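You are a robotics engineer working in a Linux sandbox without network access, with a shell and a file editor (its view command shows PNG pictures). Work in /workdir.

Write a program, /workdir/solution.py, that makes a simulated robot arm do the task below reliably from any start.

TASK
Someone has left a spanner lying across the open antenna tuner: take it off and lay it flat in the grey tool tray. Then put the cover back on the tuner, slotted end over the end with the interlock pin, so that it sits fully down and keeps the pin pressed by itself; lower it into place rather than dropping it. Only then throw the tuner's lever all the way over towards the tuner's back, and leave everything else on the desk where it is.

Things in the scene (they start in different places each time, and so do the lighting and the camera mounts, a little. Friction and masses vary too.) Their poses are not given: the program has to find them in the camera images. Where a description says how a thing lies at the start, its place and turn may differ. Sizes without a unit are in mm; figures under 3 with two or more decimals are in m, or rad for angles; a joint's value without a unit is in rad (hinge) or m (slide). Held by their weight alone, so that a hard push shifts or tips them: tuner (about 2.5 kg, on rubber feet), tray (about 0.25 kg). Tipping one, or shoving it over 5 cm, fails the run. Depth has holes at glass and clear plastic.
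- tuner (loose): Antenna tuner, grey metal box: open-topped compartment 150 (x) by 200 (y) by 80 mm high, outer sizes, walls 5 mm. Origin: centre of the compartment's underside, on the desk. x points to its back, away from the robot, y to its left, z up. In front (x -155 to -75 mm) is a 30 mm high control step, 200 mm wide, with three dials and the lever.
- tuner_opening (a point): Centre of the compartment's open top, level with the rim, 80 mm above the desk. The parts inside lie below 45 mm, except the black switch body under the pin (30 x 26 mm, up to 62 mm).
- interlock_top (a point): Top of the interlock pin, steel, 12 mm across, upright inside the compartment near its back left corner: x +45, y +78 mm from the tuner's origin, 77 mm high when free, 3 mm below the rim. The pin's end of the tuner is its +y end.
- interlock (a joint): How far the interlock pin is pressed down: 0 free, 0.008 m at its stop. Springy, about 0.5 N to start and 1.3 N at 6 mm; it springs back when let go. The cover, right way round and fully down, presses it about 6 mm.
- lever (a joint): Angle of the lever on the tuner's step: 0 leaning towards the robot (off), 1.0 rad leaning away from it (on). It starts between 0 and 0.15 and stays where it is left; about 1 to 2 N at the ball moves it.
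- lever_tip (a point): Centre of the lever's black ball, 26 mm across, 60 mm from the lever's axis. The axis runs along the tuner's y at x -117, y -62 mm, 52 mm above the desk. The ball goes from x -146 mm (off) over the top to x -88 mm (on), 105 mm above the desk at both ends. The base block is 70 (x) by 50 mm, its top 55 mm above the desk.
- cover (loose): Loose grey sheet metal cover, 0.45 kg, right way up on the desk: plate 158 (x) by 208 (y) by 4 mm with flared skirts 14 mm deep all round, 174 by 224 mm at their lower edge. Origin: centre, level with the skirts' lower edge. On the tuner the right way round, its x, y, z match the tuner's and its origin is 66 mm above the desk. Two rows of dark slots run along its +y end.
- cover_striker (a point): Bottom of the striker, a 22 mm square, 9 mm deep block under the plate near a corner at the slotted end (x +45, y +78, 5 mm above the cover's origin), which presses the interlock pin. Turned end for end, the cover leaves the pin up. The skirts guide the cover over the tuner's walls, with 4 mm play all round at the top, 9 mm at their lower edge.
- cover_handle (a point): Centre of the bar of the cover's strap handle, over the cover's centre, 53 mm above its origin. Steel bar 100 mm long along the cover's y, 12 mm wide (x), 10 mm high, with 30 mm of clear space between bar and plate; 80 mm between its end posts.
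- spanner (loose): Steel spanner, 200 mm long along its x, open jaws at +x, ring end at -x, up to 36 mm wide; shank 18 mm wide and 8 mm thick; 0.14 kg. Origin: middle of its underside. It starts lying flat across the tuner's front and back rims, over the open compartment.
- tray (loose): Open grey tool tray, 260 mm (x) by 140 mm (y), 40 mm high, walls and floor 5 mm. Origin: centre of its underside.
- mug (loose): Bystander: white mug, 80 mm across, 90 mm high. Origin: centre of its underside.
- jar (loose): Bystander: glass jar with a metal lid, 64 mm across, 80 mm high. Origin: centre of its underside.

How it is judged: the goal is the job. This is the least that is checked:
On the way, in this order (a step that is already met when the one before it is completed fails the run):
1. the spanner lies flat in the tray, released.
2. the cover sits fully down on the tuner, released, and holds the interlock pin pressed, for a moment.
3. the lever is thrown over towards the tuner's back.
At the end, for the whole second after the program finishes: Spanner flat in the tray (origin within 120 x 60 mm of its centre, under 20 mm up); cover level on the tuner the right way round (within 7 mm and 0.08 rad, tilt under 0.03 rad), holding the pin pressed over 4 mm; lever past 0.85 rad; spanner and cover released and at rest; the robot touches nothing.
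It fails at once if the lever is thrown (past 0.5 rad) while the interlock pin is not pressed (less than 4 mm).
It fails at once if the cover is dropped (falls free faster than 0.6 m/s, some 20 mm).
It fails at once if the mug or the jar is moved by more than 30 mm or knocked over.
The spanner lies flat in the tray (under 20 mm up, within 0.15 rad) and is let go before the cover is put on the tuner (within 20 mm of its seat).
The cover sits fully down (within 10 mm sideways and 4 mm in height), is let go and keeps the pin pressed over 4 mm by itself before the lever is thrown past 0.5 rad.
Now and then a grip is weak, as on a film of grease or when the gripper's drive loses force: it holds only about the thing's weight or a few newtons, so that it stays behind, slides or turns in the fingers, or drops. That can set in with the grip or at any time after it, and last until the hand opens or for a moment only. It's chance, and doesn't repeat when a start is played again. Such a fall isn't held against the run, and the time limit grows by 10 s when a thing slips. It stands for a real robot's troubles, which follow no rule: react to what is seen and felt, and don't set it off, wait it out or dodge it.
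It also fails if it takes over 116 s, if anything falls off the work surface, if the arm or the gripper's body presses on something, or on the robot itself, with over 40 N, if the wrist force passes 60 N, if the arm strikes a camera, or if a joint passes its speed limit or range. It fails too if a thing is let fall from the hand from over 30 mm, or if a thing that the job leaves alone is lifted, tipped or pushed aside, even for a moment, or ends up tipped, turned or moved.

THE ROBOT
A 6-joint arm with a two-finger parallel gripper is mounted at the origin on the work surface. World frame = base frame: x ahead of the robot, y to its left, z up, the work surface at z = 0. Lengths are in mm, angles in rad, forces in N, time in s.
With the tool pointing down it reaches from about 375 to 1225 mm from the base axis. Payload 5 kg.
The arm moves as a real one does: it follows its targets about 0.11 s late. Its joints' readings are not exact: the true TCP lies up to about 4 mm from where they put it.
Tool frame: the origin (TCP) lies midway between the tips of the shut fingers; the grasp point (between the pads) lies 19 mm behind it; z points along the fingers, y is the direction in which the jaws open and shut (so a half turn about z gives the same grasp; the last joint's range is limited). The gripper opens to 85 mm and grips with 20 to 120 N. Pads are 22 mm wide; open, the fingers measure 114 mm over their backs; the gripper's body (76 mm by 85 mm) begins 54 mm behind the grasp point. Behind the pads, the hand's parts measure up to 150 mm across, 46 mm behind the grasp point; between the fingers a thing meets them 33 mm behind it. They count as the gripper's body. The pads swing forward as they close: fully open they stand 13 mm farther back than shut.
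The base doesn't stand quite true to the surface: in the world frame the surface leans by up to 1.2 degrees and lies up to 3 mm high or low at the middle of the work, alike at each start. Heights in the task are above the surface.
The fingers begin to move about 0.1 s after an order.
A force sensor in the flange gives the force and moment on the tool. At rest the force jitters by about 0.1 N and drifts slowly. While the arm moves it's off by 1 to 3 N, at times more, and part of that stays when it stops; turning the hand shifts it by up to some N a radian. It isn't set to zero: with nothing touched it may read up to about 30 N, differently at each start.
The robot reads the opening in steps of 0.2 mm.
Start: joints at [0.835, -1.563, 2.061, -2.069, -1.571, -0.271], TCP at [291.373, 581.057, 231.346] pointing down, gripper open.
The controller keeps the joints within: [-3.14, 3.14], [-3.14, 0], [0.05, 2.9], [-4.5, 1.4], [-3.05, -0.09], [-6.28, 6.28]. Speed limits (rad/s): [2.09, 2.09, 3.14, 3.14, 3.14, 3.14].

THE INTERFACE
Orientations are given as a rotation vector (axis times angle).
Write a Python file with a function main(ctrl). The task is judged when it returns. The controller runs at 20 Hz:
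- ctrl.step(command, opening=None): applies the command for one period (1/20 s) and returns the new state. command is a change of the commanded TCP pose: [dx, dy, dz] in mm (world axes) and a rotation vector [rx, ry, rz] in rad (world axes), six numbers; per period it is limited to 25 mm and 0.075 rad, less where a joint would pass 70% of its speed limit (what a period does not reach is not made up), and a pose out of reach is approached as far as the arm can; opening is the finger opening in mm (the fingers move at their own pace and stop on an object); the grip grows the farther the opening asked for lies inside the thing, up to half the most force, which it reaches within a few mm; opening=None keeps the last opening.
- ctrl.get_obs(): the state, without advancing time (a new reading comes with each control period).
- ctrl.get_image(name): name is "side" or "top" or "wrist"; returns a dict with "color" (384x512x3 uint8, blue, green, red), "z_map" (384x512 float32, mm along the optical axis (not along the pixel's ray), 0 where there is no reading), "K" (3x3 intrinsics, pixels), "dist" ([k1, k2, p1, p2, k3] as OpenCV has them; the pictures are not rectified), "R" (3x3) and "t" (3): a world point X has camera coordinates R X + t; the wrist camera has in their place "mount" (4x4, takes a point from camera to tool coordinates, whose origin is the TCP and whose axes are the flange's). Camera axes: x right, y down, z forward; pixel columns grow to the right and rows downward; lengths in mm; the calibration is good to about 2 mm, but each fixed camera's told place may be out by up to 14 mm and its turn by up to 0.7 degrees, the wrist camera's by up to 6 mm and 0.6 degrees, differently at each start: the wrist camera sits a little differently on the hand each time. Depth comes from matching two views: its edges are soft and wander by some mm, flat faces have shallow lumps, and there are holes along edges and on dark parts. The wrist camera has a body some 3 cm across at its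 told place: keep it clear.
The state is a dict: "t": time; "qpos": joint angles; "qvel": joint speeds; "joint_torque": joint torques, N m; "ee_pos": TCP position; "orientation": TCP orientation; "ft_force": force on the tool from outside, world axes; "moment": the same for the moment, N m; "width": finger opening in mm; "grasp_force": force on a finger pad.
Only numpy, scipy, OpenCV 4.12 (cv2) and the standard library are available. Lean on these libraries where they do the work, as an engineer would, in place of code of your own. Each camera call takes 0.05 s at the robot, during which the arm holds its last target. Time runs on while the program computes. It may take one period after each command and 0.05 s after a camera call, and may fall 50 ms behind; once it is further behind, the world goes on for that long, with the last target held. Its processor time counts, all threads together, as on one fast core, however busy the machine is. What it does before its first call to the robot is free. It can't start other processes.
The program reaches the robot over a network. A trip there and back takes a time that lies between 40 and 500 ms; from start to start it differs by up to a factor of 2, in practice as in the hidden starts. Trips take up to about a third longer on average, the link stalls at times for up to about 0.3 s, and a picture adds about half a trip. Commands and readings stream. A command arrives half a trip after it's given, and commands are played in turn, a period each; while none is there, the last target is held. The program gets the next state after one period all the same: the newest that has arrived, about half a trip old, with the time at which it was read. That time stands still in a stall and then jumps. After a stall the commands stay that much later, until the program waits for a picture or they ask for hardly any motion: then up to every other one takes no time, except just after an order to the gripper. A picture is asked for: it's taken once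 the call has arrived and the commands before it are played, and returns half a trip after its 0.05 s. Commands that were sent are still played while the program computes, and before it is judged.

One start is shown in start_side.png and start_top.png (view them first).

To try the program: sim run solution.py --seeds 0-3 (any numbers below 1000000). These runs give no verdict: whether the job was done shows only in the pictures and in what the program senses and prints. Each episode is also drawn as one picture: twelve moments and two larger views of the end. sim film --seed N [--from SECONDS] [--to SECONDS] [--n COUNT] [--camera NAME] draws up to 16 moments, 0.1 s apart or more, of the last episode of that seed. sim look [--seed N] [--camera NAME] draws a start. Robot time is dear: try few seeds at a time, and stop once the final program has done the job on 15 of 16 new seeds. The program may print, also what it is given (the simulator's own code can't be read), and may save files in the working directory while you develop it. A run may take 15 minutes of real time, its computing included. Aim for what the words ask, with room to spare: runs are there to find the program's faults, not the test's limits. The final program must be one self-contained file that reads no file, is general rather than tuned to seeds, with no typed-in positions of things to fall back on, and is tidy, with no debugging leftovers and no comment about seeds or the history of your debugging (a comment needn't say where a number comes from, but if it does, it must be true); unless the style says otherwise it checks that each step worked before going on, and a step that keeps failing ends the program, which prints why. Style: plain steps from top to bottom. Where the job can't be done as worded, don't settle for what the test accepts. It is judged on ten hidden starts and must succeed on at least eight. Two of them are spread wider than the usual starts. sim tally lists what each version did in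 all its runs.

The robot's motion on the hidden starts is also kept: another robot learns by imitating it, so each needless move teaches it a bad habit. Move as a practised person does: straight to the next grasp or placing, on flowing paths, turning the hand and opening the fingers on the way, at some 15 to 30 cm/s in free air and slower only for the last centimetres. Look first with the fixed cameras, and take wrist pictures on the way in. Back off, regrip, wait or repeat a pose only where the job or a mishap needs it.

View /workdir/start_side.png

View /workdir/start_top.png

```bash
cd /workdir; ls -la; sim --help; sim run --help; sim look --help; sim film --help; nproc; python3 -V
```

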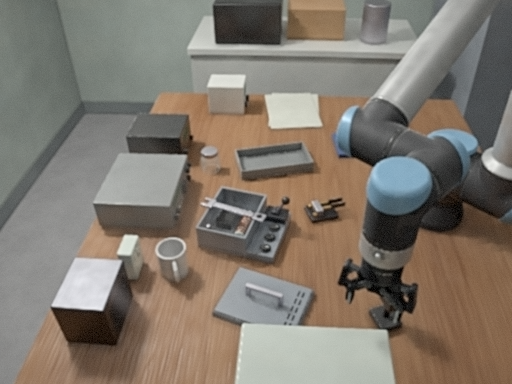

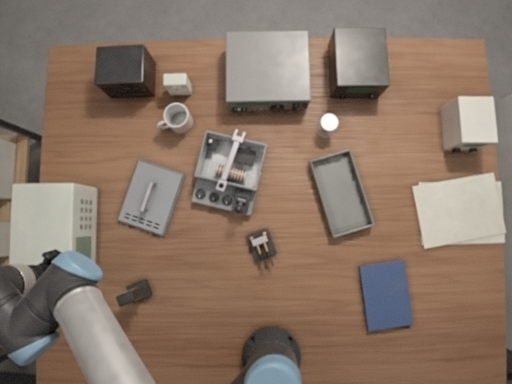

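```text
total 524
drwxr-xr-x  3 agent agent   4096 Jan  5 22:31 .
drwxr-xr-x 23 root  root    4096 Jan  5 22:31 ..
drwxr-xr-x  2 agent agent   4096 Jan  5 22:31 pics
-rw-r--r--  1 agent agent 276192 Jan  1  1970 start_side.png
-rw-r--r--  1 agent agent 244218 Jan  1  1970 start_top.png
usage: sim [-h] {run,look,film,tally} ...

positional arguments:
  {run,look,film,tally}

options:
  -h, --help            show this help message and exit
usage: sim run [-h] [--seeds SEEDS] [--film] program

positional arguments:
  program

options:
  -h, --help     show this help message and exit
  --seeds SEEDS
  --film
usage: sim look [-h] [--seed SEED] [--camera CAMERA]

options:
  -h, --help       show this help message and exit
  --seed SEED
  --camera CAMERA
usage: sim film [-h] [--seed SEED] [--from START] [--to STOP] [--n N]
                [--camera CAMERA]

options:
  -h, --help       show this help message and exit
  --seed SEED
  --from START
  --to STOP
  --n N
  --camera CAMERA
4
Python 3.13.15
```

```bash
cd /workdir; mkdir -p data; cat > grab.py <<'E'
import pickle, os, time
def main(ctrl):
    o=ctrl.get_obs()
    d={'obs':o}
    for n in ('top','side','wrist'):
        d[n]=ctrl.get_image(n); print(n, ctrl.get_obs()['t'])
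    print(o)
    k=str(time.time_ns())
    print(k, os.getcwd())
    pickle.dump(d,open('/workdir/data/s_%s.pkl'%k,'wb'))
E
time sim run grab.py --seeds 0-7; ls data pics
```

```text
seed 0: ran (2.5 s)
  peaks (forces smoothed over 0.04 s; joint_speed as a share of its limit): {'wrist_N': 0.03, 'joint_speed': 0.0}
  printed:
    top 0.2667
    side 0.6583
    wrist 1.0917
    {'t': 0.0, 'qpos': array([ 0.83499797, -1.56330089,  2.06120347, -2.06879931, -1.57079954,
           -0.27100521]), 'qvel': array([ 0.00193776, -0.00103164, -0.00322286, -0.0018822 , -0.00264475,
           -0.00051681]), 'joint_torque': array([ 7.22981000e-01, -4.34068351e+01, -4.09789226e+01, -4.09543639e+00,
            6.30654718e-03,  9.17272705e-03]), 'ee_pos': array([291.37249808, 581.05509736, 231.34446235]), 'orientation': array([-2.67332275e+00, -1.65008901e+00, -1.52877279e-04]), 'ft_force': array([  6.55478923,  12.33183172, -20.63881891]), 'moment': array([ 0.28647981, -0.37367753, -0.13168351]), 'grasp_force': 0.0, 'width': 85.47}
    1799188374751088118 /workdir
seed 1: ran (2.43 s)
  peaks (forces smoothed over 0.04 s; joint_speed as a share of its limit): {'wrist_N': 0.03, 'joint_speed': 0.0}
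  printed:
    top 0.2583
    side 0.6417
    wrist 1.025
    {'t': 0.0, 'qpos': array([ 0.83500039, -1.56329867,  2.0612001 , -2.06880171, -1.57079886,
           -0.27099881]), 'qvel': array([-0.00065577,  0.00079662, -0.00266971, -0.00047738,  0.00457224,
            0.00275564]), 'joint_torque': array([ 7.27902441e-01, -4.34365950e+01, -4.09676901e+01, -4.09206605e+00,
            3.13851174e-02,  2.12289126e-02]), 'ee_pos': array([291.37276297, 581.05794161, 231.34545994]), 'orientation': array([-2.67332463e+00, -1.65008283e+00, -1.57954663e-04]), 'ft_force': array([  1.76279407, -11.94628676,  -5.32712473]), 'moment': array([-0.12086998,  0.05532524, -0.15522091]), 'grasp_force': 0.0, 'width': 85.47}
    1799188374771548899 /workdir
seed 2: ran (2.63 s)
  peaks (forces smoothed over 0.04 s; joint_speed as a share of its limit): {'wrist_N': 0.03, 'joint_speed': 0.0}
  printed:
    top 0.3167
    side 0.75
    wrist 1.1917
    {'t': 0.0, 'qpos': array([ 0.83500365, -1.56329859,  2.06120166, -2.06879953, -1.57080149,
           -0.27099687]), 'qvel': array([-0.00112346, -0.00154498,  0.00291792,  0.00103188,  0.00275497,
           -0.00327454]), 'joint_torque': array([ 7.23062529e-01, -4.34566000e+01, -4.09798095e+01, -4.09588882e+00,
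            8.36583423e-03, -1.62530014e-02]), 'ee_pos': array([291.37042805, 581.0572635 , 231.34417929]), 'orientation': array([-2.67332660e+00, -1.65008647e+00, -1.53341823e-04]), 'ft_force': array([ -0.49246701,  -4.39607182, -17.76223846]), 'moment': array([ 0.18006912,  0.22775289, -0.06052745]), 'grasp_force': 0.0, 'width': 85.47}
    1799188374802641882 /workdir
seed 3: ran (2.38 s)
  peaks (forces smoothed over 0.04 s; joint_speed as a share of its limit): {'wrist_N': 0.03, 'joint_speed': 0.0}
  printed:
    top 0.25
    side 0.6417
    wrist 0.9917
    {'t': 0.0, 'qpos': array([ 0.8350013 , -1.56329902,  2.06119924, -2.06879981, -1.57079561,
           -0.27100009]), 'qvel': array([-0.00174111,  0.00200937,  0.00094338,  0.00177845, -0.00025845,
           -0.0023938 ]), 'joint_torque': array([ 7.04067767e-01, -4.34902103e+01, -4.09849223e+01, -4.07042753e+00,
            1.90752496e-02, -3.15975353e-03]), 'ee_pos': array([291.37147669, 581.05877575, 231.34598643]), 'orientation': array([-2.67332033e+00, -1.65008421e+00, -1.55484119e-04]), 'ft_force': array([5.8784561 , 0.11359919, 0.81702562]), 'moment': array([ 0.00220581, -0.07872948, -0.03389549]), 'grasp_force': 0.0, 'width': 85.47}
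    1799188375174829245 /workdir
seed 4: ran (2.48 s)
  peaks (forces smoothed over 0.04 s; joint_speed as a share of its limit): {'wrist_N': 0.03, 'joint_speed': 0.0}
  printed:
    top 0.3
    side 0.7083
    wrist 1.075
    {'t': 0.0, 'qpos': array([ 0.83500096, -1.56329857,  2.06120097, -2.06879787, -1.57079836,
           -0.27100025]), 'qvel': array([-0.00034758,  0.0010236 , -0.00053382, -0.00199538, -0.00124857,
            0.00037533]), 'joint_torque': array([ 7.19104645e-01, -4.34742087e+01, -4.09850240e+01, -4.08688894e+00,
           -1.19303772e-02, -1.23242788e-02]), 'ee_pos': array([291.37124896, 581.05701916, 231.34439215]), 'orientation': array([-2.67332370e+00, -1.65008597e+00, -1.50461888e-04]), 'ft_force': array([-14.78578913,  -1.36149474,  -4.40071965]), 'moment': array([ 0.00959704,  0.45610288, -0.16410793]), 'grasp_force': 0.0, 'width': 85.47}
    1799188379323878316 /workdir
seed 5: ran (2.5 s)
  peaks (forces smoothed over 0.04 s; joint_speed as a share of its limit): {'wrist_N': 0.03, 'joint_speed': 0.0}
  printed:
    top 0.4417
    side 0.775
    wrist 1.1
    {'t': 0.0, 'qpos': array([ 0.83500148, -1.56330113,  2.06120034, -2.0688035 , -1.5707979 ,
           -0.27100329]), 'qvel': array([ 0.00108143,  0.00409364, -0.00129551, -0.00366871,  0.00163835,
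           -0.00057577]), 'joint_torque': array([ 7.21349484e-01, -4.35158034e+01, -4.10077554e+01, -4.07642873e+00,
           -1.80215351e-02,  1.06606328e-02]), 'ee_pos': array([291.37209281, 581.05863656, 231.34706444]), 'orientation': array([-2.67331830e+00, -1.65008920e+00, -1.63567935e-04]), 'ft_force': array([  2.71107514, -14.46436671,  -2.86830799]), 'moment': array([-0.87528753, -0.28443346,  0.60087066]), 'grasp_force': 0.0, 'width': 85.47}
    1799188379037962333 /workdir
seed 6: ran (3.07 s)
  peaks (forces smoothed over 0.04 s; joint_speed as a share of its limit): {'wrist_N': 0.03, 'joint_speed': 0.0}
  printed:
    top 0.3917
    side 0.95
    wrist 1.6
    {'t': 0.0, 'qpos': array([ 0.83499776, -1.56330153,  2.06120026, -2.06880084, -1.5708023 ,
           -0.27099729]), 'qvel': array([-0.00196517,  0.00336903,  0.00080924, -0.00229151, -0.00071907,
            0.00065513]), 'joint_torque': array([ 7.12047560e-01, -4.34766040e+01, -4.09813111e+01, -4.06562109e+00,
            3.00855595e-02,  1.02429965e-02]), 'ee_pos': array([291.37470778, 581.05614651, 231.34704938]), 'orientation': array([-2.67333043e+00, -1.65007874e+00, -1.62223131e-04]), 'ft_force': array([-6.32717054, 16.49516022,  1.81418042]), 'moment': array([0.42934208, 0.15479453, 0.04905225]), 'grasp_force': 0.0, 'width': 85.47}
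    1799188379492434775 /workdir
seed 7: ran (3.03 s)
  peaks (forces smoothed over 0.04 s; joint_speed as a share of its limit): {'wrist_N': 0.03, 'joint_speed': 0.0}
  printed:
    top 0.4167
    side 1.0
    wrist 1.5417
    {'t': 0.0, 'qpos': array([ 0.83499864, -1.56329849,  2.06119974, -2.06880442, -1.57079834,
           -0.27100251]), 'qvel': array([-1.43323945e-03,  2.77163970e-04,  7.31107022e-04,  1.64656437e-05,
            3.59229810e-03, -2.68471660e-03]), 'joint_torque': array([ 7.18515350e-01, -4.34510166e+01, -4.09997059e+01, -4.04397764e+00,
           -9.02379749e-03, -3.14665448e-02]), 'ee_pos': array([291.37433593, 581.05827284, 231.34589293]), 'orientation': array([-2.67332191e+00, -1.65008474e+00, -1.62077461e-04]), 'ft_force': array([  3.48337445, -11.56893976,   1.2493489 ]), 'moment': array([-0.24411991, -0.07763723, -0.01115748]), 'grasp_force': 0.0, 'width': 85.47}
    1799188380137691820 /workdir
8 run
data:
s_1799188374751088118.pkl
s_1799188374771548899.pkl
s_1799188374802641882.pkl
s_1799188375174829245.pkl
s_1799188379037962333.pkl
s_1799188379323878316.pkl
s_1799188379492434775.pkl
s_1799188380137691820.pkl

pics:

real	0m9.825s
user	0m0.032s
sys	0m0.000s
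```

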